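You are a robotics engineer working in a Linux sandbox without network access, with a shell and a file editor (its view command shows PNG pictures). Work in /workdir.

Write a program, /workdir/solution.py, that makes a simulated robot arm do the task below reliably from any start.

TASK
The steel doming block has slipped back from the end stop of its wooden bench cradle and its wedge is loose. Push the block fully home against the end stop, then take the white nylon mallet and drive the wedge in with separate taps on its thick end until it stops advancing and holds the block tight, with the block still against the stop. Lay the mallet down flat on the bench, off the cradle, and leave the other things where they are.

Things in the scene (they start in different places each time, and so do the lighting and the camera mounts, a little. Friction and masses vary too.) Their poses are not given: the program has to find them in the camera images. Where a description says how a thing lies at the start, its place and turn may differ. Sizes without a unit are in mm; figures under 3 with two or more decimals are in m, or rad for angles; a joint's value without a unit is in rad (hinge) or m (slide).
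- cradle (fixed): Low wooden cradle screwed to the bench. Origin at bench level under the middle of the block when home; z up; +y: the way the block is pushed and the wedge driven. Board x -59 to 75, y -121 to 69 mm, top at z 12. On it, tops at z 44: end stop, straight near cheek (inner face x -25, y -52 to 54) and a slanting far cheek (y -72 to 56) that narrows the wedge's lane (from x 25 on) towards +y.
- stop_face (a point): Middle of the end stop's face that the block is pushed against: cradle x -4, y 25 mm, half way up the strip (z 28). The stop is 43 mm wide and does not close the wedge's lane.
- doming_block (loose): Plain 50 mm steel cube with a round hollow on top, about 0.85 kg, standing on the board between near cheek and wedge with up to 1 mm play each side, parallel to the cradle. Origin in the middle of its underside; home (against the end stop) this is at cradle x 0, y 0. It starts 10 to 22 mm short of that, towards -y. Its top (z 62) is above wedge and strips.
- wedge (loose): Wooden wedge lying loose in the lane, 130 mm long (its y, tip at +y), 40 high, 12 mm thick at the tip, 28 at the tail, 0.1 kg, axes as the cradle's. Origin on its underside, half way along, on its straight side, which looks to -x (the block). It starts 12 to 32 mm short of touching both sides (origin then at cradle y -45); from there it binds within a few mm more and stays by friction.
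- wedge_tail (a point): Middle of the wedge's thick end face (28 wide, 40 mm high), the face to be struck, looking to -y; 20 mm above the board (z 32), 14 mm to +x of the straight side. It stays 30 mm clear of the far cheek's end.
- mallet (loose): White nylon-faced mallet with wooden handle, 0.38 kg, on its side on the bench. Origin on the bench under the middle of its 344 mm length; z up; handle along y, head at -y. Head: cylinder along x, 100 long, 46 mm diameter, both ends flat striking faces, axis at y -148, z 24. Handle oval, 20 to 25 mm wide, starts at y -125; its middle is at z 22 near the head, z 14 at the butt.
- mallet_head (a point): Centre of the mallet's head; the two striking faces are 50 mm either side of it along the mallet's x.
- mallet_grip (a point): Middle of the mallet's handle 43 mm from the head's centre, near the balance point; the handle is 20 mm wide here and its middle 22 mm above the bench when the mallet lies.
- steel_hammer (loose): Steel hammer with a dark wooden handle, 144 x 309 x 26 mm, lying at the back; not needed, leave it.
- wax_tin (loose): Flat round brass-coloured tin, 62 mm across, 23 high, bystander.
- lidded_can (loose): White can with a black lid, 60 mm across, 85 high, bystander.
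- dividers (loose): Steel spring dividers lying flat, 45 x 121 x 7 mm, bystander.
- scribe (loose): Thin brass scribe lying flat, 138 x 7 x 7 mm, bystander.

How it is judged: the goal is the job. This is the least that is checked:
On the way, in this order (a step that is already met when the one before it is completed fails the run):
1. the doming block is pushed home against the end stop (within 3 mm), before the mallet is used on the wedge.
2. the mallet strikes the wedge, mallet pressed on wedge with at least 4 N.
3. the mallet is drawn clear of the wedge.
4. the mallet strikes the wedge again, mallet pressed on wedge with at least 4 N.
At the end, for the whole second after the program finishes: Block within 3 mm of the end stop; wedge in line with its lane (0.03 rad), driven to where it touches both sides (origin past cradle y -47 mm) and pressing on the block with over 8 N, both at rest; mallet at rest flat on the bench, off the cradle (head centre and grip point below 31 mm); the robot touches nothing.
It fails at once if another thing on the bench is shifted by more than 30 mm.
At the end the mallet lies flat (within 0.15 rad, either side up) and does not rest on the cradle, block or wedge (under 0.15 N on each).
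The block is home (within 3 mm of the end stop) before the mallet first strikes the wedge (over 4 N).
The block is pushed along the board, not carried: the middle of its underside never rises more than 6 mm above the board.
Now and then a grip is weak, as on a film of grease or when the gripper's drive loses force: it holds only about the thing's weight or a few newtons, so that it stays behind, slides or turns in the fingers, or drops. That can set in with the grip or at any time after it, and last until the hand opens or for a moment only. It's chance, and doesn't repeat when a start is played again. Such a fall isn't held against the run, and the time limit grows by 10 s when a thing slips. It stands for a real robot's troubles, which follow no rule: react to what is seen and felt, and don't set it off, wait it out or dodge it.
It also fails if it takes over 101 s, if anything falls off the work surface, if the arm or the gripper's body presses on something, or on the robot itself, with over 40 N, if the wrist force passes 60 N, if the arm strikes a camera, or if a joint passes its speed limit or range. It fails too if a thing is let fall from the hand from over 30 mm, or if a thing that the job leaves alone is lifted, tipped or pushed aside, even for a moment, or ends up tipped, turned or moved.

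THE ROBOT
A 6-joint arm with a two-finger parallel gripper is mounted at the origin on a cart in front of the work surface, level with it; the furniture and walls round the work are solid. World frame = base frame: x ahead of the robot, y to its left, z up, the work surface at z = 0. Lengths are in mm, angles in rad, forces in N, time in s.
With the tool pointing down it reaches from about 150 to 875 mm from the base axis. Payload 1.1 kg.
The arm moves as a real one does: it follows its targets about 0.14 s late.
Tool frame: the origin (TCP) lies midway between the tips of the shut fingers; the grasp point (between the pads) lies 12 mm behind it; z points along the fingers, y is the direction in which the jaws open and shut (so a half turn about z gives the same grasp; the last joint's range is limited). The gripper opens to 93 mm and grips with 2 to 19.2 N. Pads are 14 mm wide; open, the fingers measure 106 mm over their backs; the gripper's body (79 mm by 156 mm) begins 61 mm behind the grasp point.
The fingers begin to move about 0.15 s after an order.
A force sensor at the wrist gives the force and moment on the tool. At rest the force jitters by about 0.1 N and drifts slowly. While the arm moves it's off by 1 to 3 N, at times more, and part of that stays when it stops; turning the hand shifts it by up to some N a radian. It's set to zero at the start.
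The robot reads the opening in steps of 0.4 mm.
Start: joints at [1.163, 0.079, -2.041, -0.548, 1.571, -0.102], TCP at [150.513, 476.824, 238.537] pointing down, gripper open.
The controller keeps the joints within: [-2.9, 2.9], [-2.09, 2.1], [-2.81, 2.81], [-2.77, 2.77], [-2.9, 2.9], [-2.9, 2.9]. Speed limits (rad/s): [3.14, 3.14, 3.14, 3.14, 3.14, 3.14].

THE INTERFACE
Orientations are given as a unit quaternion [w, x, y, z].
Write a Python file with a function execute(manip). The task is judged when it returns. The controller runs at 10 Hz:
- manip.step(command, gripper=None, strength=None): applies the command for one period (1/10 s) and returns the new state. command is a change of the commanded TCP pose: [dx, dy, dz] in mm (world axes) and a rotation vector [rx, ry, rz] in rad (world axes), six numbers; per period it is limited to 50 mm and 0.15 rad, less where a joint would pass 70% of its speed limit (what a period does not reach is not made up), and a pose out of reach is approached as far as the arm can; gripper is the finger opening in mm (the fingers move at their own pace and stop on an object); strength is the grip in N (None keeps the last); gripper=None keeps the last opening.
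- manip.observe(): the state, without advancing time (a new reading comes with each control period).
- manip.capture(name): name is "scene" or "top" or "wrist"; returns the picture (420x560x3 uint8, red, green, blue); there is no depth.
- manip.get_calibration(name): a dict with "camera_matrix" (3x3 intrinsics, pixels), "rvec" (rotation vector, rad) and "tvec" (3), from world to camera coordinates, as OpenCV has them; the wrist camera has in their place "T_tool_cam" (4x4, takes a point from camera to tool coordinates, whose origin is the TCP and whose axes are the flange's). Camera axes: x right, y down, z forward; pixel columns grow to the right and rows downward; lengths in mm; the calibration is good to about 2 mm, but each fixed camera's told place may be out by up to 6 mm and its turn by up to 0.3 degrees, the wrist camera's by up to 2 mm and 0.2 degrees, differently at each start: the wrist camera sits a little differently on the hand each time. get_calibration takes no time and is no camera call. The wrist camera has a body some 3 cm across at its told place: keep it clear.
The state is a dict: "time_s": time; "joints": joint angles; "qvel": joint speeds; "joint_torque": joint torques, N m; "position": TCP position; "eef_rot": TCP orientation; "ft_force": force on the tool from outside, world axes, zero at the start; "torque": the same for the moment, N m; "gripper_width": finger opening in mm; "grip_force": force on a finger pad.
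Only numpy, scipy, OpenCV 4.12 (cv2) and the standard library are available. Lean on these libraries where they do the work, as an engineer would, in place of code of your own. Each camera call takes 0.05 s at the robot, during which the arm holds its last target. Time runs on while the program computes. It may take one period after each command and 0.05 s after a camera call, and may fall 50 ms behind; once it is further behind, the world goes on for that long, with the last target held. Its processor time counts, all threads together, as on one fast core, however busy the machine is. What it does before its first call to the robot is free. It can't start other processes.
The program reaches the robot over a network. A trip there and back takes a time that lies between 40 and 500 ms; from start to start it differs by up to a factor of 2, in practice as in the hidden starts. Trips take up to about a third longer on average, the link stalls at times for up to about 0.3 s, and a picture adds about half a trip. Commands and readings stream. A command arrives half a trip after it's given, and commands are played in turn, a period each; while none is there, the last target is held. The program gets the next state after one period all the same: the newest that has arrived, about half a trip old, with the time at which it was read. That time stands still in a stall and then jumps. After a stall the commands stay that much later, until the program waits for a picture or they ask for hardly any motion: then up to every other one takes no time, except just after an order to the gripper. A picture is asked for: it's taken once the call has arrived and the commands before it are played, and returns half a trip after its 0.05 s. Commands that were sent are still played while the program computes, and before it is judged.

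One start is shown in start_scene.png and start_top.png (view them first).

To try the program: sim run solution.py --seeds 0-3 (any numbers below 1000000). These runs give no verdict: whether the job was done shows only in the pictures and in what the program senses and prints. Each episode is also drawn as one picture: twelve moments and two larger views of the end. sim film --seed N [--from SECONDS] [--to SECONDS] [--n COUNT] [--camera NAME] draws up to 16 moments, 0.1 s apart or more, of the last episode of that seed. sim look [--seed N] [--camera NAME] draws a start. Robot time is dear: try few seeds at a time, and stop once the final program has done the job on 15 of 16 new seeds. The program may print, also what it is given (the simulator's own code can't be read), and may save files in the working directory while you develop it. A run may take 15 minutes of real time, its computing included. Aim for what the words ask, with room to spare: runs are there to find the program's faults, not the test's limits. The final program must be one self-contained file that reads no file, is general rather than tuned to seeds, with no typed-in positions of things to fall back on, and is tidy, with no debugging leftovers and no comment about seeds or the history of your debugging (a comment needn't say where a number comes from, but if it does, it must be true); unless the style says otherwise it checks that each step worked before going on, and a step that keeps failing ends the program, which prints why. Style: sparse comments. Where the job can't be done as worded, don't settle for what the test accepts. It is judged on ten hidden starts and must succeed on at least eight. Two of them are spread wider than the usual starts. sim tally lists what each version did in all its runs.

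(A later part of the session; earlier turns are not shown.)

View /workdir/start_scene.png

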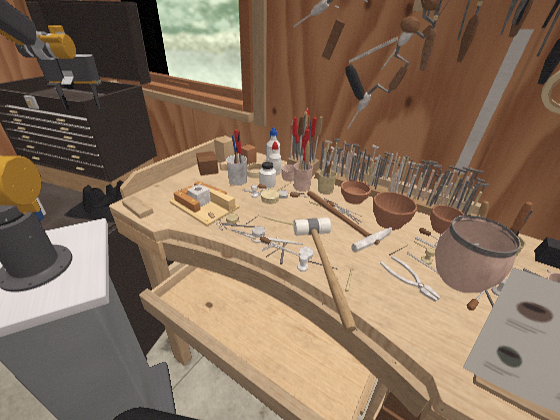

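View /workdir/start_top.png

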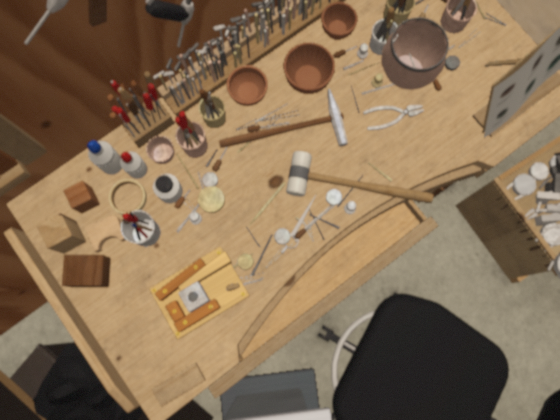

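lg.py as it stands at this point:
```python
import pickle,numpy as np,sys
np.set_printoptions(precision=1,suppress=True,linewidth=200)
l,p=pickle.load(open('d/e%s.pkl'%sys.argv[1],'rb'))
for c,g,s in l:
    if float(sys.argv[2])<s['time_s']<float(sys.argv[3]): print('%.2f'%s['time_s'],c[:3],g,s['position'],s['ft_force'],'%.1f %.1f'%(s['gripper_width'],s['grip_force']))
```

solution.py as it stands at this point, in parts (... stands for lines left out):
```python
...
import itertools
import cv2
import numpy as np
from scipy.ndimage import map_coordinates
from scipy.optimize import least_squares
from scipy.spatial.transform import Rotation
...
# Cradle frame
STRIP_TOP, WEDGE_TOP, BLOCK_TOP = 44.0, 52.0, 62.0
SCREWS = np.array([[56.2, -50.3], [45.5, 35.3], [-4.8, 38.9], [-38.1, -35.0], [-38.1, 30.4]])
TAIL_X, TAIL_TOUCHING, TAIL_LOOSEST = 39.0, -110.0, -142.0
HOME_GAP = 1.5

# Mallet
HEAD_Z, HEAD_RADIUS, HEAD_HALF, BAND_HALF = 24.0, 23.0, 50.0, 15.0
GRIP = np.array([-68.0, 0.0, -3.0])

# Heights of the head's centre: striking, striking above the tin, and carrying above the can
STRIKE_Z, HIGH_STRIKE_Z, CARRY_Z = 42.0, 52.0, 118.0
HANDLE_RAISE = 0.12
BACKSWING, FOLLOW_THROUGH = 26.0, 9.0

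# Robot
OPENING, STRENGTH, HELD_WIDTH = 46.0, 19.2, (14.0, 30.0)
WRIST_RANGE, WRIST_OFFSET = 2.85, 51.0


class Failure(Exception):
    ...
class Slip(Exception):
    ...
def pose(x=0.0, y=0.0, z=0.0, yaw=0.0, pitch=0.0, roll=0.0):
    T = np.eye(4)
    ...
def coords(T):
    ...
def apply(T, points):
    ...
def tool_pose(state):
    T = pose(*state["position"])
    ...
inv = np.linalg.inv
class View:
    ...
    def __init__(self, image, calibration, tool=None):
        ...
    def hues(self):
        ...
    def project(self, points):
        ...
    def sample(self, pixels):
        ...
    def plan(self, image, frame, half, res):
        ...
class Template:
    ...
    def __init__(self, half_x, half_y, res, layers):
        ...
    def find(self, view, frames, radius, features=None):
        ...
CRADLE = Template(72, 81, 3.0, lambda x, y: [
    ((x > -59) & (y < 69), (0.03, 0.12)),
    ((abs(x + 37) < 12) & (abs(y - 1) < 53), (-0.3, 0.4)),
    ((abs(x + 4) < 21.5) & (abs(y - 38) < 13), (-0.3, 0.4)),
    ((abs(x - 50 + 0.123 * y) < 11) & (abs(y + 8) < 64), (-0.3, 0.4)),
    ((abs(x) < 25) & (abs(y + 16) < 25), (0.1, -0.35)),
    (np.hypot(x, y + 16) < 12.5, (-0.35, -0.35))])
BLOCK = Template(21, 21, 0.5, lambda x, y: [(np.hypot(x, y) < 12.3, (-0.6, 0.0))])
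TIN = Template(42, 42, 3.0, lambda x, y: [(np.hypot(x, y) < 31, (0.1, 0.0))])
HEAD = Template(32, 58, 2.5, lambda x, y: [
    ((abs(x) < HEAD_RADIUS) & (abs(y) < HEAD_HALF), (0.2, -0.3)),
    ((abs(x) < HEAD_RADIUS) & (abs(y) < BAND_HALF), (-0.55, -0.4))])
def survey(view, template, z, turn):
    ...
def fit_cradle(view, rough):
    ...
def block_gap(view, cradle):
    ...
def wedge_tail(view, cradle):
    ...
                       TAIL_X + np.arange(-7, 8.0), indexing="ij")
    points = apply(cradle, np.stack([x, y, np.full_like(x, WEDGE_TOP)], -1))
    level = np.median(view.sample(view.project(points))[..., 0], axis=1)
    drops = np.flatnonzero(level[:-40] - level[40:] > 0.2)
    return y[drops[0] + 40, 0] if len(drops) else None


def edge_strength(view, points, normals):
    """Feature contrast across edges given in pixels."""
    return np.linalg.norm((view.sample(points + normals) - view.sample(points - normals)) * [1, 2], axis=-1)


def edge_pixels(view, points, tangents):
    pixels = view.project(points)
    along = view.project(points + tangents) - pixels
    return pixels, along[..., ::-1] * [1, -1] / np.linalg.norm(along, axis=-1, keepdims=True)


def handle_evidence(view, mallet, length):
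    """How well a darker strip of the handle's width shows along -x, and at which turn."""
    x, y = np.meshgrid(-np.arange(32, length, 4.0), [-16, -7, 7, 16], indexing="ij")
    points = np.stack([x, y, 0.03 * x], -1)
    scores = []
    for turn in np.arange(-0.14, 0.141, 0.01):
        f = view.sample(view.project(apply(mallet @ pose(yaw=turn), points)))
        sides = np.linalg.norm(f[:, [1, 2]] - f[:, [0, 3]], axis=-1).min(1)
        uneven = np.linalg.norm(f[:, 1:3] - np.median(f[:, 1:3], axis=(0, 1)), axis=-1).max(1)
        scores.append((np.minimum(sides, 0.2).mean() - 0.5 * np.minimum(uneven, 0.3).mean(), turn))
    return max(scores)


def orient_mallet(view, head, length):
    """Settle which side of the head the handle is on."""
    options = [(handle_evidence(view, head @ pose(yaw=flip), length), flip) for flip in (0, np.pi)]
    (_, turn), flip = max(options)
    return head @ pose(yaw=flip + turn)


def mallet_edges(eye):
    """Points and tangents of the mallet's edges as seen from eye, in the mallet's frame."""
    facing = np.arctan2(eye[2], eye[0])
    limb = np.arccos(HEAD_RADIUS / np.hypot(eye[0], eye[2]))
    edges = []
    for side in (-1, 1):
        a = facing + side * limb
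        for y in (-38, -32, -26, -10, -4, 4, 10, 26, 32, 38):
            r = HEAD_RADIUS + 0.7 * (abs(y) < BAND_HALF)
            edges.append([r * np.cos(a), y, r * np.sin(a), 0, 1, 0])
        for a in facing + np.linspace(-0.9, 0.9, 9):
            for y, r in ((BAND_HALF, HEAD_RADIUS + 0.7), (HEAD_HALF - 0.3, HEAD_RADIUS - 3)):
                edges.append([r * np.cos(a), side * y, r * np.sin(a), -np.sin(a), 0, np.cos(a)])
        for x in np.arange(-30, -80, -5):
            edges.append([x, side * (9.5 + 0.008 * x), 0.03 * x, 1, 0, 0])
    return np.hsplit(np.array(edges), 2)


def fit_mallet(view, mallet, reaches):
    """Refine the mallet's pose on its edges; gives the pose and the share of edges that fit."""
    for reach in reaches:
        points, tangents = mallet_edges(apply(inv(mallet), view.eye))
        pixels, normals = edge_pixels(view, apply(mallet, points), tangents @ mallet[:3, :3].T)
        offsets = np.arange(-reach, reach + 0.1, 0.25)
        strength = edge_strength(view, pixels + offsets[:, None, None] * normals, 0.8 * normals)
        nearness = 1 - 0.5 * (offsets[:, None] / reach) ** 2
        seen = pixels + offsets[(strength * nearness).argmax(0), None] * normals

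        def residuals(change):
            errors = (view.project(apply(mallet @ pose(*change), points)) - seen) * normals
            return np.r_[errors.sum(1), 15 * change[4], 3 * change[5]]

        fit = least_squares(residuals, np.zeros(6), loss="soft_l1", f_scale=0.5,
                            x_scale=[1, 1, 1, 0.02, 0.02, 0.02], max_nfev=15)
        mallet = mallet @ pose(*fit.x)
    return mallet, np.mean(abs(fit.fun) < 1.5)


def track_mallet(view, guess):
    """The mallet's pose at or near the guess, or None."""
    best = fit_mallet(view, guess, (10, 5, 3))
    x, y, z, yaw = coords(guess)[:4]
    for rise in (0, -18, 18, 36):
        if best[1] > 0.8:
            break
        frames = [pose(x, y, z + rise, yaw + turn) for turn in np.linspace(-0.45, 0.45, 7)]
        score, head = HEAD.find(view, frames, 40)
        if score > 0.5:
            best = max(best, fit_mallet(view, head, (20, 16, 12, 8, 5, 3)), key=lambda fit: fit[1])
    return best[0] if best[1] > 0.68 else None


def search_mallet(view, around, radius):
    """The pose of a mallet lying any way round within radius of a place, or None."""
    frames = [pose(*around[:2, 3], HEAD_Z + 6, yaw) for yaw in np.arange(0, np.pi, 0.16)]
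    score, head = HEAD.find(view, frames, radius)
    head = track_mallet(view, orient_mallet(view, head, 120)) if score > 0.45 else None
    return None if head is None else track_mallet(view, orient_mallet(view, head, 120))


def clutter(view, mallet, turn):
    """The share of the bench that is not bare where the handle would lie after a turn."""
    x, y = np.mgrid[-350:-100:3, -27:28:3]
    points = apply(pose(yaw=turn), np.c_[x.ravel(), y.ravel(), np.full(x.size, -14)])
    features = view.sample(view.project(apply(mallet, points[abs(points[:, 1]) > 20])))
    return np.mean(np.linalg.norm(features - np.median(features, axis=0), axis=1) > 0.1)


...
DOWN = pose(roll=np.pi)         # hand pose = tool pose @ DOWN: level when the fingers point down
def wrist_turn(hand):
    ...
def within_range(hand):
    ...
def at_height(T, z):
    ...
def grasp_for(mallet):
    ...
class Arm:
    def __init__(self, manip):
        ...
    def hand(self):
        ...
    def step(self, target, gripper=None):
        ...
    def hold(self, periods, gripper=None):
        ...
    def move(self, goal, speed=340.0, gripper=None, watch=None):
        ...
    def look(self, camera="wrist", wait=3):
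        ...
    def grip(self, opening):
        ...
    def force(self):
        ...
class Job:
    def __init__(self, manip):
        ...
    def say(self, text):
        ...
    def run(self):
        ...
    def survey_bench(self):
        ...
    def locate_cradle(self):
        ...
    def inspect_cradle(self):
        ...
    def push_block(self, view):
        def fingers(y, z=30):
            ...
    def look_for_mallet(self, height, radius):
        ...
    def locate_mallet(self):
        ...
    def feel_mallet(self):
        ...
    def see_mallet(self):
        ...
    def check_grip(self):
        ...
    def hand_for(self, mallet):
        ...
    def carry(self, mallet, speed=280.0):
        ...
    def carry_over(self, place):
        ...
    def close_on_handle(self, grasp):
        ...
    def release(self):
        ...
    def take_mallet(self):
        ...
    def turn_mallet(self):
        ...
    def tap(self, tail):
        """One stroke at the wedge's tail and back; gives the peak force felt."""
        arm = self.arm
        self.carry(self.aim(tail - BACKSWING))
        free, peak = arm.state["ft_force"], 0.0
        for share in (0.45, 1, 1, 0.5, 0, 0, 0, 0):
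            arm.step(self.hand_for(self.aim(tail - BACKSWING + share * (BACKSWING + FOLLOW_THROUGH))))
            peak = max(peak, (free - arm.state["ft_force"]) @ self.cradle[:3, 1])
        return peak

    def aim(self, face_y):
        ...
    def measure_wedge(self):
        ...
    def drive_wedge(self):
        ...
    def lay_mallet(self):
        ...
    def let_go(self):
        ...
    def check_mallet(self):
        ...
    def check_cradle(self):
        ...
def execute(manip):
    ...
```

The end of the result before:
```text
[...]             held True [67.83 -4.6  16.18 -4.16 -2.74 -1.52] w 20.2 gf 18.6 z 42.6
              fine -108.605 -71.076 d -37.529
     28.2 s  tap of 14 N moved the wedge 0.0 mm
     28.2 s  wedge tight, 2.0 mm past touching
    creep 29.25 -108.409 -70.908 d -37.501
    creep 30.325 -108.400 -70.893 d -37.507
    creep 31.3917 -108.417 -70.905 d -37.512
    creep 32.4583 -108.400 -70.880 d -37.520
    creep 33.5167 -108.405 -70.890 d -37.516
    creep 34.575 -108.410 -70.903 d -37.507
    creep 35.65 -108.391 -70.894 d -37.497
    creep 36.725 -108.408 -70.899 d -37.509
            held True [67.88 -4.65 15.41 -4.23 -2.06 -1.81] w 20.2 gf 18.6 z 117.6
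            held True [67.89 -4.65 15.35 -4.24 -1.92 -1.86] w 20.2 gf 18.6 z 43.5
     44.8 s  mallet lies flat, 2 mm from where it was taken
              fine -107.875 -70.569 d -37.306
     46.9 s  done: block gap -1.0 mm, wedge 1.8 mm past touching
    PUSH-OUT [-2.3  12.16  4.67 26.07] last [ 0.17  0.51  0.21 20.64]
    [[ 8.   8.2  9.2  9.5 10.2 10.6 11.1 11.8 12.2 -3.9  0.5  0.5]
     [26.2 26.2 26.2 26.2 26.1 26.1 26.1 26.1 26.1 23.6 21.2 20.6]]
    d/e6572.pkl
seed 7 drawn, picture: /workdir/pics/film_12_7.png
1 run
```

```bash
cd /workdir; python3 - <<'E'
s=open('solution.py').read()
s=s.replace("GRIP = np.array([-68.0","GRIP = np.array([-57.0")
s=s.replace("BACKSWING, FOLLOW_THROUGH = 26.0, 9.0","BACKSWING, LIGHT_TAP, FIRM_TAP = 28.0, 8.0, 13.0    # a stroke's start and ends, from the tail")
s=s.replace("""        free, peak = arm.state["ft_force"], 0.0
""","""        stroke = BACKSWING + (FIRM_TAP if tail > TAIL_TOUCHING - 3 else LIGHT_TAP)
        free, peak = arm.state["ft_force"], 0.0
""").replace("share * (BACKSWING + FOLLOW_THROUGH)","share * stroke")
open('solution.py','w').write(s)
E
cat solution.py dev.py pull.py > probe.py; sim run probe.py --seeds 7-9
```

```text
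seed 7: ran (112.12 s, 1.66 s of it while the program computed)
  peaks (forces smoothed over 0.04 s; joint_speed as a share of its limit): {'wrist_N': 18.55, 'joint_speed': 0.42}
  printed:
     10.4 s  block home, gap -0.5 mm
            held True [57.42  0.31 14.7   0.27 -1.88 -1.  ] w 19.8 gf 19.2 z 45.7
     15.7 s  mallet in hand
            held True [57.39  0.36 14.57  0.17 -1.37 -0.96] w 19.8 gf 19.2 z 118.1
            held True [57.37  0.28 14.45  0.28 -2.16 -1.01] w 19.8 gf 19.2 z 42.7
            held True [57.37  0.35 14.54  0.34 -1.8  -0.8 ] w 19.8 gf 19.2 z 42.4
     21.6 s  tap of 1 N moved the wedge 8.5 mm
            held True [57.4   0.34 14.63  0.24 -1.53 -0.94] w 19.8 gf 19.2 z 42.4
     23.2 s  tap of 3 N moved the wedge 6.1 mm
            held True [58.15 -2.08 19.51 -2.29 -5.74  0.09] w 19.8 gf 19.0 z 47.0
     24.9 s  tap of 15 N moved the wedge -0.0 mm
            held True [ 57.96  -2.49  25.15  -2.56 -11.44   1.87] w 19.8 gf 18.9 z 47.8
     26.6 s  tap of 14 N moved the wedge 0.0 mm
            held True [ 57.55  -3.01  28.6   -2.94 -14.88   3.43] w 19.8 gf 18.8 z 45.7
     28.3 s  the mallet has moved in the fingers; taking it again
            held True [ 57.55  -3.    28.76  -2.78 -15.18   3.46] w 19.8 gf 18.8 z 118.5
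            held True [ 57.49  -3.    28.62  -2.94 -14.78   3.48] w 19.8 gf 18.8 z 43.4
            held True [56.57  0.47 13.88  0.43 -2.32 -1.06] w 19.8 gf 19.2 z 45.9
     39.6 s  mallet in hand
            held True [56.52  0.53 13.45  0.29 -1.31 -0.98] w 19.8 gf 19.2 z 117.8
            held True [56.54  0.47 13.43  0.28 -1.38 -0.99] w 19.8 gf 19.2 z 42.5
            held True [57.37 -1.89 19.45 -1.85 -7.7   0.23] w 19.8 gf 19.0 z 48.1
     45.6 s  tap of 15 N moved the wedge -0.1 mm
            held True [ 57.18  -2.27  24.28  -2.26 -12.34   1.51] w 19.8 gf 18.9 z 47.0
     47.4 s  tap of 14 N moved the wedge -0.0 mm
            held True [ 56.49  -2.37  29.29  -2.25 -17.07   3.5 ] w 19.8 gf 18.9 z 47.3
     49.0 s  the mallet has moved in the fingers; taking it again
            held True [ 56.38  -2.4   29.5   -2.16 -17.31   3.58] w 19.8 gf 18.9 z 118.6
            held True [ 56.36  -2.35  29.46  -2.26 -16.91   3.75] w 19.8 gf 18.9 z 43.5
            held True [56.53  0.53 13.25  0.42 -1.98 -1.03] w 19.8 gf 19.2 z 46.0
     60.4 s  mallet in hand
            held True [56.46  0.56 12.47  0.4  -5.63 -1.43] w 19.4 gf 19.2 z 117.5
     63.0 s  the mallet has moved in the fingers; taking it again
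            held True [56.48  0.53 12.56  0.38 -5.41 -1.4 ] w 19.4 gf 19.2 z 118.4
            held True [56.49  0.55 12.53  0.31 -4.93 -1.41] w 19.4 gf 19.2 z 43.5
            held True [56.72  0.39 14.03  0.21 -1.69 -0.94] w 19.8 gf 19.2 z 45.9
     73.7 s  mallet in hand
            held True [56.72  0.45 13.71  0.16 -1.18 -0.84] w 19.8 gf 19.2 z 117.9
            held True [56.72  0.39 13.6   0.3  -1.79 -1.02] w 19.8 gf 19.2 z 42.7
            held True [57.49 -1.9  19.43 -1.99 -7.19  0.25] w 19.8 gf 19.0 z 47.9
     79.6 s  tap of 11 N moved the wedge -0.2 mm
            held True [ 57.33  -2.29  24.27  -2.21 -12.14   1.49] w 19.8 gf 18.9 z 47.0
     81.4 s  tap of 13 N moved the wedge 0.0 mm
            held True [ 56.9   -2.54  28.46  -2.22 -16.56   2.86] w 19.8 gf 18.9 z 46.4
     83.0 s  the mallet has moved in the fingers; taking it again
            held True [ 56.75  -2.49  28.71  -2.3  -16.36   3.19] w 19.8 gf 18.9 z 118.6
            held True [ 56.73  -2.58  28.57  -2.25 -16.64   2.95] w 19.8 gf 18.9 z 43.4
            held True [56.7   0.45 14.39  0.24 -1.63 -0.97] w 19.8 gf 19.2 z 46.0
     95.1 s  mallet in hand
            held True [56.74  0.49 13.96  0.19 -1.01 -0.95] w 19.8 gf 19.2 z 117.8
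            held True [56.74  0.4  13.92  0.38 -2.07 -1.11] w 19.8 gf 19.2 z 42.7
            held True [57.5  -1.86 20.41 -1.75 -8.4   0.34] w 19.8 gf 19.0 z 48.5
    101.0 s  tap of 10 N moved the wedge -0.2 mm
            held True [ 57.12  -2.41  25.76  -2.19 -13.78   1.82] w 19.8 gf 18.9 z 47.6
    102.8 s  the mallet has moved in the fingers; taking it again
            held True [ 57.03  -2.43  26.1   -2.09 -13.96   1.89] w 19.8 gf 18.9 z 118.7
            held True [ 57.03  -2.47  26.02  -2.1  -13.98   1.81] w 19.8 gf 18.9 z 43.5
    Stopped: the mallet keeps slipping
    d/e6572.pkl
seed 8: stopped at 111.01 s: out of time (111.01 s, 2.93 s of it while the program computed)
  peaks (forces smoothed over 0.04 s; joint_speed as a share of its limit): {'wrist_N': 14.28, 'joint_speed': 0.43}
  printed:
     11.2 s  block home, gap -0.5 mm
     17.3 s  the mallet is not between the fingers; taking it again
            held True [57.02  0.5  15.7   0.12 -1.25 -0.84] w 19.8 gf 19.2 z 45.9
     23.3 s  mallet in hand
            held True [57.04  0.53 15.32 -0.02 -0.51 -0.75] w 19.8 gf 19.2 z 117.9
            held True [57.01  0.43 15.25  0.24 -1.97 -0.92] w 19.8 gf 19.2 z 42.7
            held True [57.02  0.45 15.28  0.19 -1.57 -0.85] w 19.8 gf 19.2 z 42.4
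     30.1 s  tap of 1 N moved the wedge 8.1 mm
            held True [57.07  0.43 15.2   0.26 -1.65 -0.96] w 19.8 gf 19.2 z 42.3
     31.9 s  tap of 1 N moved the wedge 8.3 mm
            held True [57.07  0.5  15.36  0.24 -1.27 -0.77] w 19.8 gf 19.2 z 42.5
     33.8 s  tap of 1 N moved the wedge 8.3 mm
            held True [57.99  0.05 20.09  0.55 -8.64 -2.17] w 19.8 gf 19.0 z 46.9
     35.6 s  tap of 7 N moved the wedge 3.4 mm
            held True [ 58.83  -2.66  25.28   2.93 -12.13  -4.74] w 19.8 gf 19.0 z 47.0
     37.6 s  the mallet has moved in the fingers; taking it again
            held True [ 48.53 -18.32  -0.23  15.53 -32.65 -19.13] w 19.8 gf 19.0 z 96.7
            held True [ 50.34  -7.33  19.36  11.39 -51.49 -21.1 ] w 19.8 gf 19.0 z 61.8
            held True [56.49  0.42 15.12  0.23 -2.31 -0.99] w 19.8 gf 19.2 z 45.8
     58.0 s  mallet in hand
            held True [56.47  0.49 14.87  0.06 -0.74 -0.97] w 19.8 gf 19.2 z 118.1
            held True [56.45  0.47 14.92  0.18 -1.7  -0.9 ] w 19.8 gf 19.2 z 42.8
            held True [ 57.08  -1.17  24.15  -1.12 -11.2    1.38] w 19.8 gf 19.1 z 51.3
     64.8 s  tap of 15 N moved the wedge -0.1 mm
            held True [ 56.36  -1.    29.78  -2.16 -11.16   5.88] w 19.8 gf 19.0 z 47.9
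     66.7 s  tap of 11 N moved the wedge -0.1 mm
            held True [ 43.2  -22.09   9.82  -1.84  -3.97   9.74] w 19.8 gf 18.9 z 29.5
     68.6 s  the mallet has moved in the fingers; taking it again
            held True [ 55.19 -10.14  34.43  -3.58 -22.25  10.01] w 19.8 gf 18.9 z 137.8
            held True [ 59.54 -11.63  13.36  22.84 -15.16   4.42] w 19.8 gf 18.9 z 22.9
            held True [56.61  0.42 16.2   0.22 -2.34 -0.91] w 19.8 gf 19.2 z 45.9
     88.0 s  mallet in hand
            held True [56.62  0.42 15.99  0.06 -1.51 -1.09] w 19.8 gf 19.2 z 118.1
            held True [56.5   0.41 16.01  0.12 -1.86 -1.04] w 19.8 gf 19.2 z 42.8
            held True [ 57.15  -1.14  25.68  -1.11 -11.6    1.44] w 19.8 gf 19.1 z 51.8
     94.2 s  tap of 8 N moved the wedge -0.2 mm
            held True [ 57.24  -7.96  31.08  15.82  -8.71 -10.07] w 19.8 gf 19.0 z 47.6
     96.2 s  the mallet has moved in the fingers; taking it again
            held True [ 56.24  -1.38  32.6   -1.8  -16.52   4.55] w 19.8 gf 19.0 z 120.7
            held True [ 56.25  -1.4   32.54  -1.84 -16.38   4.57] w 19.8 gf 19.0 z 43.3
            held True [56.73  0.47 15.64  0.26 -2.06 -0.85] w 19.8 gf 19.2 z 46.1
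    108.7 s  mallet in hand
    d/e69790.pkl
seed 9: ran (111.68 s, 2.58 s of it while the program computed)
  peaks (forces smoothed over 0.04 s; joint_speed as a share of its limit): {'wrist_N': 18.21, 'joint_speed': 0.44}
  printed:
     10.2 s  block home, gap -0.5 mm
            held True [56.5  -1.05 15.78  0.13 -2.22 -0.89] w 19.8 gf 19.2 z 46.3
     15.6 s  mallet in hand
            held True [56.59 -1.08 15.41  0.33 -2.72 -0.95] w 19.8 gf 19.2 z 117.9
            held True [56.55 -1.11 15.26  0.24 -2.03 -1.04] w 19.8 gf 19.2 z 42.7
            held True [56.49 -1.1  15.31  0.15 -1.83 -1.03] w 19.8 gf 19.2 z 42.3
     21.5 s  tap of 1 N moved the wedge 8.2 mm
            held True [56.55 -1.1  15.29  0.2  -1.88 -0.97] w 19.8 gf 19.2 z 42.3
     23.1 s  tap of 2 N moved the wedge 8.3 mm
            held True [56.61 -1.08 15.35  0.23 -2.01 -0.94] w 19.8 gf 19.2 z 42.4
     24.7 s  tap of 1 N moved the wedge 7.8 mm
            held True [57.07 -3.38 16.95 -2.11 -3.41 -1.02] w 19.8 gf 19.0 z 43.8
     26.3 s  tap of 16 N moved the wedge 2.2 mm
            held True [57.11 -3.21 23.35 -1.77 -9.9   0.65] w 19.8 gf 19.0 z 48.6
     27.8 s  tap of 20 N moved the wedge 0.1 mm
            held True [ 56.69  -3.63  27.79  -2.13 -14.1    2.08] w 19.8 gf 18.9 z 46.7
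     29.4 s  the mallet has moved in the fingers; taking it again
            held True [ 56.6   -3.53  28.07  -2.26 -13.56   2.68] w 19.8 gf 18.9 z 118.6
            held True [ 56.59  -3.54  28.02  -2.27 -13.58   2.7 ] w 19.8 gf 18.9 z 43.5
            held True [54.19 -1.29 19.14  0.07 -4.8  -0.77] w 19.4 gf 19.2 z 48.1
     40.4 s  mallet in hand
            held True [ 52.93  -1.09  25.47   0.15 -11.73  -0.33] w 19.4 gf 19.2 z 124.6
            held True [ 52.87  -1.16  25.4    0.36 -12.25  -0.52] w 19.4 gf 19.2 z 42.8
            held True [60.84 -0.47 66.05  7.29 -7.51 -1.78] w 19.8 gf 19.1 z 78.1
     46.4 s  the mallet has moved in the fingers; taking it again
            held True [ 63.35   0.43  66.35  -0.3  -11.04  -0.64] w 19.8 gf 19.1 z 118.0
            held True [ 63.42   0.92  66.75   0.4  -14.15  -0.93] w 19.8 gf 19.2 z 63.2
     62.0 s  the mallet is not between the fingers; taking it again
            held True [56.64 -1.02 16.56  0.33 -2.59 -1.1 ] w 19.8 gf 19.2 z 46.2
     67.1 s  mallet in hand
            held True [56.62 -0.99 16.26  0.23 -1.87 -0.93] w 19.8 gf 19.2 z 117.9
            held True [56.68 -1.   16.18  0.26 -1.69 -1.  ] w 19.8 gf 19.2 z 42.7
            held True [57.38 -3.43 22.08 -2.15 -7.53  0.19] w 19.8 gf 19.0 z 48.0
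     73.1 s  tap of 17 N moved the wedge -0.1 mm
            held True [56.9  -3.09 26.84 -2.8  -7.7   4.29] w 19.8 gf 18.9 z 47.0
     74.8 s  tap of 20 N moved the wedge -0.1 mm
            held True [55.81 -2.45 31.5  -2.06 -6.78  8.76] w 19.8 gf 18.9 z 47.2
     76.4 s  the mallet has moved in the fingers; taking it again
            held True [ 36.5  -30.48  -7.07   1.75 -22.61   1.34] w 19.8 gf 18.9 z 89.9
            held True [ 36.88 -30.12  -7.04   2.42 -24.66   1.53] w 19.8 gf 18.9 z 43.3
            held True [56.13 -1.01 15.09  0.2  -2.07 -0.92] w 19.4 gf 19.2 z 46.3
     94.1 s  mallet in hand
            held True [56.21 -0.97 14.81  0.31 -2.16 -0.86] w 19.4 gf 19.2 z 118.0
            held True [56.17 -1.03 14.61  0.25 -1.64 -1.  ] w 19.4 gf 19.2 z 42.7
            held True [56.81 -3.23 20.52 -1.87 -7.94  0.14] w 19.8 gf 19.0 z 48.0
    100.0 s  tap of 17 N moved the wedge -0.2 mm
            held True [ 56.63  -3.54  25.19  -2.27 -12.08   1.21] w 19.8 gf 19.0 z 46.9
    101.7 s  tap of 21 N moved the wedge -0.1 mm
            held True [ 55.98  -3.42  29.92  -2.22 -16.14   3.55] w 19.8 gf 18.9 z 47.0
    103.2 s  the mallet has moved in the fingers; taking it again
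            held True [ 55.8   -3.21  30.07  -2.37 -13.22   4.45] w 19.8 gf 18.9 z 118.5
            held True [ 56.37  -3.45  28.62  -2.37 -14.49   3.44] w 19.8 gf 18.9 z 42.2
    Stopped: the mallet keeps slipping
    d/e90533.pkl
seed 7 drawn, picture: /workdir/pics/film_15_7.png
seed 8 drawn, picture: /workdir/pics/film_15_8.png
seed 9 drawn, picture: /workdir/pics/film_15_9.png
3 run
```

```bash
cd /workdir; mkdir -p keep; cp d/e69790.pkl d/e90533.pkl d/e6572.pkl keep/; cat > t6.py <<'E'
from solution import *
import pickle,glob
np.set_printoptions(precision=2,suppress=True,linewidth=170)
for f in glob.glob('d/e*.pkl'):
    l,p=pickle.load(open(f,'rb')); o=[]
    for k in range(2,len(p)):
        s=p[k][1]
        if 15<s['gripper_width']<25 and 26<s['position'][2]<36 and p[k-1][1]['position'][2]<15:
            b=[x[2] for x in l if s['time_s']-3.5<x[2]['time_s']<s['time_s'] and x[2]['gripper_width']>45 and x[2]['position'][2]<100]
            R=(tool_pose(s)@DOWN)[:3,:3]; F=(s['ft_force']-np.mean([x['ft_force'] for x in b],0))@R; T=1000*(s['torque']-np.mean([x['torque'] for x in b],0))@R
            v=View(p[k][0],p[k][2],tool_pose(s)); W=track_mallet(v,v.tool@DOWN@pose(60,0,15)); h=(inv(v.tool@DOWN)@W)[0,3]; o.append([F[2],h+T[1]/F[2]])
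    print(f,np.array(o).T.tolist() and np.array(o).T.ravel())
o=[]
for f,ts in (('69790',(37.6,41,43,68.6,72,96.2)),('90533',(43.5,46.4,50,76.4,80,82))):
    l,p=pickle.load(open('keep/e%s.pkl'%f,'rb'))
    for t in ts:
        q=min(p,key=lambda q:abs(q[1]['time_s']-t)); im=q[0][...,::-1].copy(); cv2.putText(im,'%s %.1f'%(f,q[1]['time_s']),(5,20),0,.7,(0,0,255),2); o.append(im)
cv2.imwrite('w.png',np.vstack([np.hstack(o[i:i+3]) for i in (0,3,6,9)]))
E
python3 t6.py; python3 lg.py 90533 43.5 47
```

View /workdir/w.png

```text
d/e29968.pkl []
d/e37866.pkl [-3.47 70.63]
d/e90533.pkl [-3.94 -3.54 -3.73 -3.77 67.52 55.75 67.6  67.43]
d/e99537.pkl [-3.59 75.84]
d/e42442.pkl [-3.4  77.59]
d/e58057.pkl [-4.02 70.05]
d/e26538.pkl [-3.58 72.62]
d/e6572.pkl [-3.48 -4.01 -3.72 -3.97 -3.72 72.07 68.3  71.3  68.43 67.8 ]
d/e69790.pkl [-3.65 -4.36 -3.51 -3.96 71.42 68.14 76.52 71.79]
d/e61061.pkl [-3.48 76.16]
43.53 [-0.1 -0.1 -8.2] None [510.4 -67.3 110.4] [-1.4 -1.8 -4. ] 19.4 19.2
43.63 [ -0.2  -0.1 -12.2] None [510.5 -67.3 110.4] [-1.4 -1.8 -3.4] 19.4 19.2
43.73 [ -0.2  -0.1 -14.4] None [510.  -68.  106.9] [-1.8 -1.5 -3. ] 19.4 19.2
43.83 [ -0.2  -0.1 -14.4] None [509.7 -68.3  98.1] [-1.6 -1.8 -3.3] 19.4 19.2
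43.92 [ -0.2  -0.1 -12.2] None [509.7 -68.2  86.9] [-1.9 -1.7 -4. ] 19.4 19.2
44.02 [-0.1 -0.1 -8.2] None [509.4 -68.   72.7] [-1.4 -2.  -3.1] 19.4 19.2
44.13 [-0.  -0.  -2.9] None [509.  -68.   57.6] [-1.8 -2.8 -3.8] 19.4 19.2
44.23 [0. 0. 0.] None [508.6 -68.1  45.9] [-1.5 -2.5 -4.1] 19.4 19.2
44.33 [0. 0. 0.] None [508.6 -68.   38.9] [-1.2 -1.9 -5. ] 19.4 19.2
44.43 [0. 0. 0.] None [508.9 -68.   35.6] [-1.6 -1.9 -3.9] 19.4 19.2
44.82 [-2.1  5.7  0.1] None [509.4 -68.1  35.4] [-1.6 -2.  -4.2] 19.4 19.2
44.92 [-4.2 11.4  0.3] None [509.4 -68.1  35.2] [-1.3 -1.8 -3.7] 19.4 19.2
45.02 [-2.1  5.7  0.1] None [509.4 -66.8  35.2] [-0.8 -2.4 -3.7] 19.4 19.2
45.12 [-6.4 17.3  0. ] None [507.3 -61.3  34.6] [-0.6 -3.2 -4.2] 19.4 19.2
45.22 [-7.8 21.2  0. ] None [503.6 -52.1  34.7] [-1.4 -1.9 -3.8] 19.4 19.2
45.32 [0. 0. 0.] None [500.3 -42.7  35.3] [-1.  -2.8 -4.1] 19.4 19.2
45.42 [  7.1 -19.2   0. ] None [493.9 -26.2  35.3] [-1.8 -1.3 -3.1] 19.4 19.2
45.52 [  7.1 -19.2   0. ] None [490.  -18.1  36.9] [  0.3 -21.7  -3. ] 19.8 20.0
45.62 [0. 0. 0.] None [490.2 -15.2  37.4] [ 1.4 -6.7 -5.2] 20.6 20.6
45.73 [0. 0. 0.] None [493.6 -24.4  36.7] [-1.8 -0.7 -3.8] 20.2 18.3
45.82 [0. 0. 0.] None [498.7 -38.   36.3] [-0.6 -2.5 -4.2] 19.8 18.7
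45.92 [0. 0. 0.] None [500.2 -43.7  35.7] [-1.4 -2.  -4.2] 19.8 19.1
46.02 [0. 0. 0.] None [500.3 -44.4  35.6] [-1.5 -1.9 -4.2] 19.8 19.1
46.12 [0. 0. 0.] None [500.6 -44.5  35.7] [-1.4 -1.8 -4. ] 19.8 19.1
46.73 [0.5 0.2 5. ] None [500.8 -45.2  35.6] [-1.3 -1.6 -3.9] 19.8 19.1
46.83 [ 1.3  0.4 12. ] None [500.8 -45.2  35.6] [-1.4 -1.7 -3.9] 19.8 19.1
46.93 [ 1.3  0.4 12. ] None [500.9 -45.3  36.1] [-1.6 -1.8 -4.7] 19.8 19.1
```

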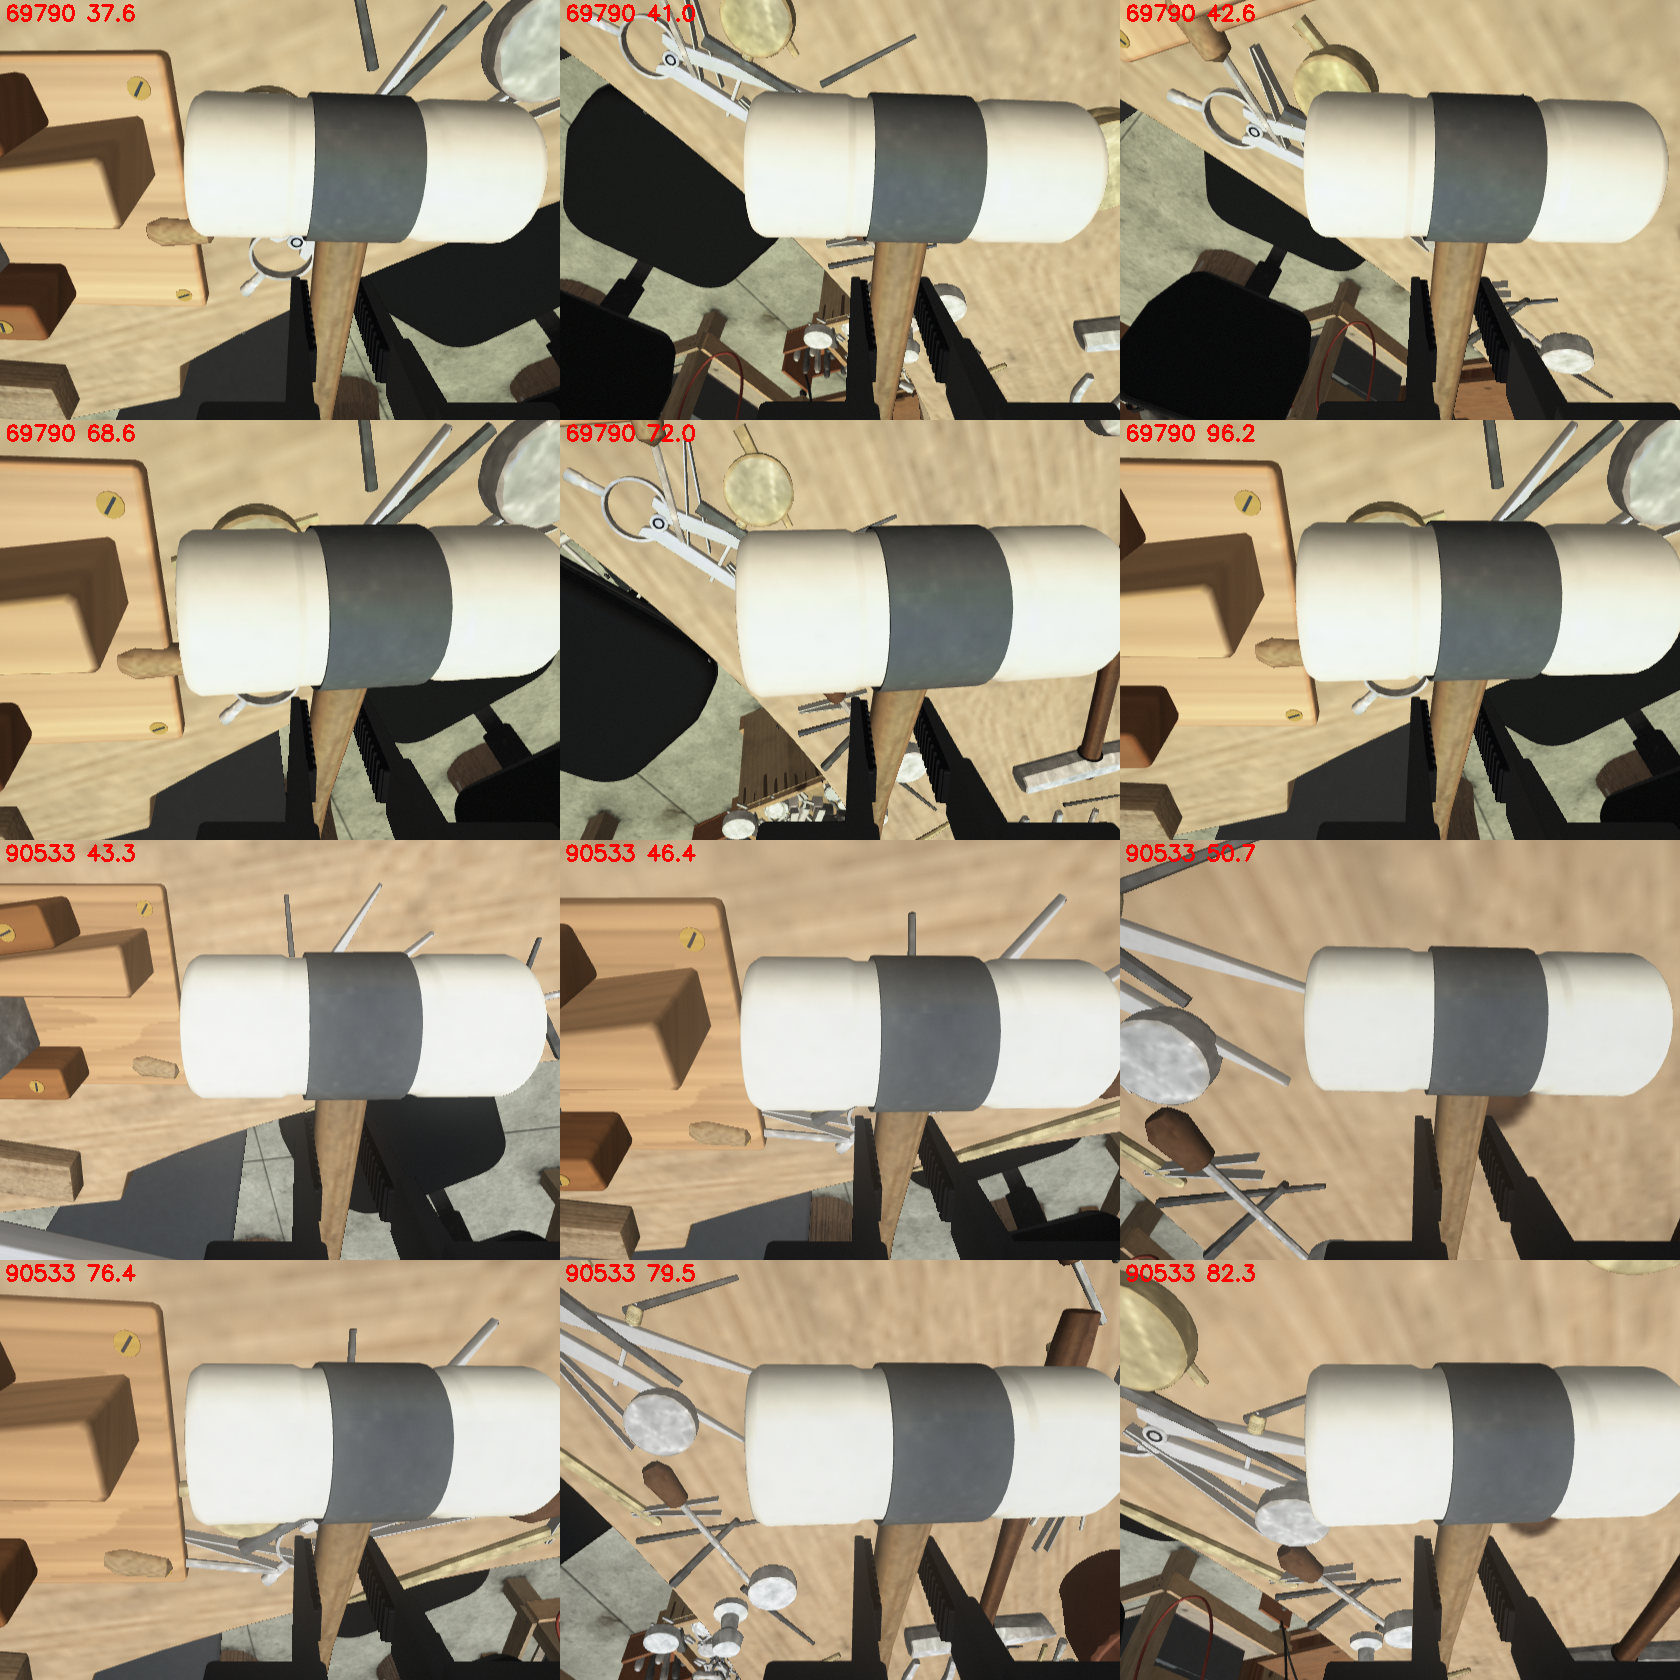

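```bash
cd /workdir; python3 - <<'E'
s=open('solution.py').read()
a=s.index("def edge_strength("); b=s.index("def handle_evidence(")
s=s[:a]+s[b:]
a=s.index("def mallet_edges("); b=s.index("def search_mallet(")
s=s[:a]+'''def mallet_edges(eye):
    """The mallet's edges as seen from eye, in its frame: points, outward directions, kinds."""
    facing = np.arctan2(eye[2], eye[0])
    limb = np.arccos(min(HEAD_RADIUS / np.hypot(eye[0], eye[2]), 1))
    edges = []
    for side in (-1, 1):
        radial = np.array([np.cos(facing + side * limb), 0, np.sin(facing + side * limb)])
        for y in (-38, -32, -26, -10, -4, 4, 10, 26, 32, 38):
            radius = BAND_RADIUS if abs(y) < BAND_HALF else HEAD_RADIUS
            edges.append((radius * radial + [0, y, 0], radial, "outline"))
        for a in facing + np.linspace(-0.9, 0.9, 9):
            for y, r, kind in ((BAND_HALF, BAND_RADIUS, "band"), (HEAD_HALF - 0.3, HEAD_RADIUS - 3, "outline")):
                edges.append(([r * np.cos(a), side * y, r * np.sin(a)], [0, side, 0], kind))
        for x in np.arange(-32, -82, -5):
            edges.append(([x, side * (9.5 + 0.008 * x), 0.03 * x], [0, side, 0], "handle"))
    return [np.array(column) for column in zip(*edges)]


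def fit_mallet(view, mallet, reaches, head_only=False):
    """Refine the mallet's pose on its edges; gives the pose and the share of edges that fit."""
    for reach in reaches:
        points, outward, kinds = mallet_edges(apply(inv(mallet), view.eye))
        pixels = view.project(apply(mallet, points))
        normals = view.project(apply(mallet, points + outward)) - pixels
        normals /= np.linalg.norm(normals, axis=1, keepdims=True)
        offsets = np.arange(-reach, reach + 0.1, 0.25)[:, None]
        lines = pixels + offsets[..., None] * normals
        rise = view.sample(lines + 0.8 * normals) - view.sample(lines - 0.8 * normals)
        band = kinds == "band"      # always dark inside and white outside
        strength = np.where(band, rise[..., 0], np.linalg.norm(rise * [1, 2], axis=-1))
        seen = pixels + offsets[(strength * (1 - 0.5 * (offsets / reach) ** 2)).argmax(0)] * normals
        clear = strength.max(0) > np.where(band, 0.25, 0.06)
        weights = clear * np.where(band, 1.5, 1) * ~(head_only & (kinds == "handle"))
        tilt_prior = [1000, 100] if head_only else [15, 3]

        def residuals(change):
            errors = (view.project(apply(mallet @ pose(*change), points)) - seen) * normals
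            return np.r_[weights * errors.sum(1), tilt_prior * change[4:]]

        fit = least_squares(residuals, np.zeros(6), loss="soft_l1", f_scale=reach / 6,
                            x_scale=[5, 5, 5, 0.1, 0.1, 0.1], max_nfev=12)
        mallet = mallet @ pose(*fit.x)
    good = clear & (abs(fit.fun[:-2]) < 1.5 * weights)
    return mallet, min(good.mean(), good[band].mean())


def track_mallet(view, guess):
    """The mallet's pose at or near the guess, or None."""
    best = fit_mallet(view, guess, (10, 5, 3))
    x, y, z, yaw = coords(guess)[:4]
    for rise in (6, 26, -14, 46, -34):
        if best[1] > 0.8:
            break
        frames = [pose(x, y, z + rise, yaw + turn) for turn in np.linspace(-0.45, 0.45, 7)]
        score, head = HEAD.find(view, frames, 40)
        if score > 0.45:
            head = coords(fit_mallet(view, head, (24, 16, 8), head_only=True)[0])
            head[4] = np.arctan2(apply(guess, GRIP)[2] - GRIP[2] - head[2], -GRIP[0])
            best = max(best, fit_mallet(view, pose(*head), (10, 5, 3)), key=lambda fit: fit[1])
    return best[0] if best[1] > 0.6 else None


'''+s[b:]
s=s.replace("HEAD_Z, HEAD_RADIUS, HEAD_HALF, BAND_HALF = 24.0, 23.0, 50.0, 15.0\nGRIP = np.array([-57.0, 0.0, -3.0])","HEAD_Z, HEAD_RADIUS, HEAD_HALF = 24.0, 23.0, 50.0\nBAND_RADIUS, BAND_HALF = 23.7, 15.0     # the dark middle of the head\nGRIP = np.array([-71.0, 0.0, -3.0])     # the balance point: held elsewhere, it pivots at each blow")
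s=s.replace("HEAD_Z + 6, yaw) for","HEAD_Z + 3, yaw) for")
open('solution.py','w').write(s)
E
cat > t7.py <<'E'
import solution
from solution import *
import pickle,glob,time
np.set_printoptions(precision=1,suppress=True,linewidth=170)
solution.GRIP[0]=-57
for f in ('69790','90533'):
    l,pics=pickle.load(open('keep/e%s.pkl'%f,'rb')); last=np.zeros(6)
    for p in pics:
        if not 15<p[1]['gripper_width']<25: continue
        v=View(p[0],p[2],tool_pose(p[1])); t=time.process_time(); W=track_mallet(v,v.tool@DOWN@pose(57,0,15)); t=time.process_time()-t
        if W is None: print(f,p[1]['time_s'],None); continue
        c=coords(inv(v.tool@DOWN)@W)*[1,1,1,57,57,57]
        if abs(c-last).max()>2: print(f,p[1]['time_s'],c,'%.2f %.2fs'%(fit_mallet(v,W,(3,))[1],t))
        last=c
E
python3 t7.py
```

```text
69790 16.1917 [56.9  0.5 13.1  0.3 -0.3 -1. ] 0.97 0.02s
69790 35.5667 [57.8 -2.2 17.3 -2.5 -2.8 -0.6] 0.92 0.02s
69790 37.5833 [58.2 -1.9 23.4 -2.1 -9.4  0.5] 0.93 0.07s
69790 42.6 [58.1 -1.4 23.2 -2.3  1.2  2.1] 0.82 0.02s
69790 45.0 [ 55.4   0.4  33.2  -0.1 -18.1   0.4] 0.82 0.12s
69790 51.35 None
69790 56.9 [56.6  0.5 13.5  0.2 -0.2 -0.8] 0.93 0.01s
69790 64.75 [ 57.1  -1.2  24.   -1.  -12.    1.3] 0.88 0.06s
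69790 66.725 [ 56.5  -1.5  30.4  -1.6 -16.3   3.9] 0.83 0.06s
69790 68.5667 [ 55.4  -2.1  35.8  -1.8 -22.3   6.5] 0.72 0.22s
69790 73.85 [55.3 -1.8 36.2 -0.5 -8.5  7.3] 0.75 0.20s
69790 75.8583 [ 58.9  -0.1  27.9   0.2 -14.5   5.2] 0.89 0.06s
69790 78.575 [59.2  0.4 26.3  0.1 -7.7  6.9] 0.78 0.02s
69790 79.475 [ 59.3   0.   26.2   0.3 -12.8   5.3] 0.88 0.07s
69790 80.4083 [59.4  0.5 25.8  0.2 -8.9  6.8] 0.80 0.02s
69790 81.3333 [ 59.5   0.   25.7   0.4 -12.1   6.7] 0.88 0.06s
69790 86.8833 [56.6  0.5 14.6  0.2 -0.5 -0.9] 0.92 0.01s
69790 94.2333 [ 57.1  -1.2  25.7  -1.1 -12.1   1.4] 0.88 0.06s
69790 96.2167 [ 56.5  -1.7  32.4  -1.2 -19.2   3.3] 0.78 0.07s
69790 102.375 [ 57.1  -1.4  30.3  -1.6 -14.7   4.3] 0.84 0.11s
69790 107.625 [56.8  0.4 13.7  0.2  0.3 -0.9] 0.96 0.01s
69790 108.7333 [56.7  0.5 15.6  0.2 -1.8 -0.8] 0.93 0.02s
90533 14.6333 [56.6 -1.1 13.8  0.1  0.2 -1. ] 0.93 0.02s
90533 26.3083 [57.  -3.4 16.9 -2.1 -3.2 -1. ] 0.92 0.07s
90533 27.8083 [57.1 -3.2 23.3 -1.8 -9.7  0.8] 0.95 0.07s
90533 29.4083 [ 56.7  -3.6  27.7  -2.2 -14.1   2.1] 0.84 0.07s
90533 39.5333 [54.5 -1.  15.5  0.   1.3 -0.6] 0.95 0.02s
90533 40.4333 [54.1 -1.2 19.1 -0.2  5.6 -0.5] 0.86 0.02s
90533 43.325 [ 52.9  -1.1  25.3   0.3 -12.1  -0.4] 0.95 0.07s
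90533 46.4167 [ 52.2  -2.5  31.8  -1.1 -18.3   2. ] 0.80 0.28s
90533 50.6583 [ 54.3  -2.3  25.5  -1.1 -11.5  -0.8] 0.93 0.06s
90533 51.5833 [ 53.7  -1.8  28.1  -0.4 -14.4  -0.8] 0.89 0.07s
90533 61.125 [56.6 -1.  14.1  0.2 -0.2 -1. ] 0.95 0.01s
90533 73.1417 [57.4 -3.5 21.9 -1.9 -8.8 -0. ] 0.93 0.02s
90533 74.8083 [ 56.9  -3.7  27.6  -2.4 -12.7   1.8] 0.86 0.07s
90533 76.4 [ 56.   -3.6  33.2  -2.3 -16.9   5.6] 0.79 0.27s
90533 93.2333 [56.2 -1.  13.2  0.2  0.1 -1. ] 0.93 0.01s
90533 98.3333 [56.2 -1.  14.6  0.   0.8 -0.9] 0.91 0.02s
90533 100.025 [56.8 -3.2 20.5 -1.9 -7.4  0.2] 0.91 0.02s
90533 101.7083 [ 56.5  -3.6  25.1  -2.2 -12.5   1. ] 0.89 0.06s
90533 103.2 [ 56.   -3.6  30.   -2.  -17.6   3. ] 0.78 0.25s
90533 106.1 [ 55.8  -3.4  30.2  -2.3 -15.3   3.9] 0.76 0.25s
```

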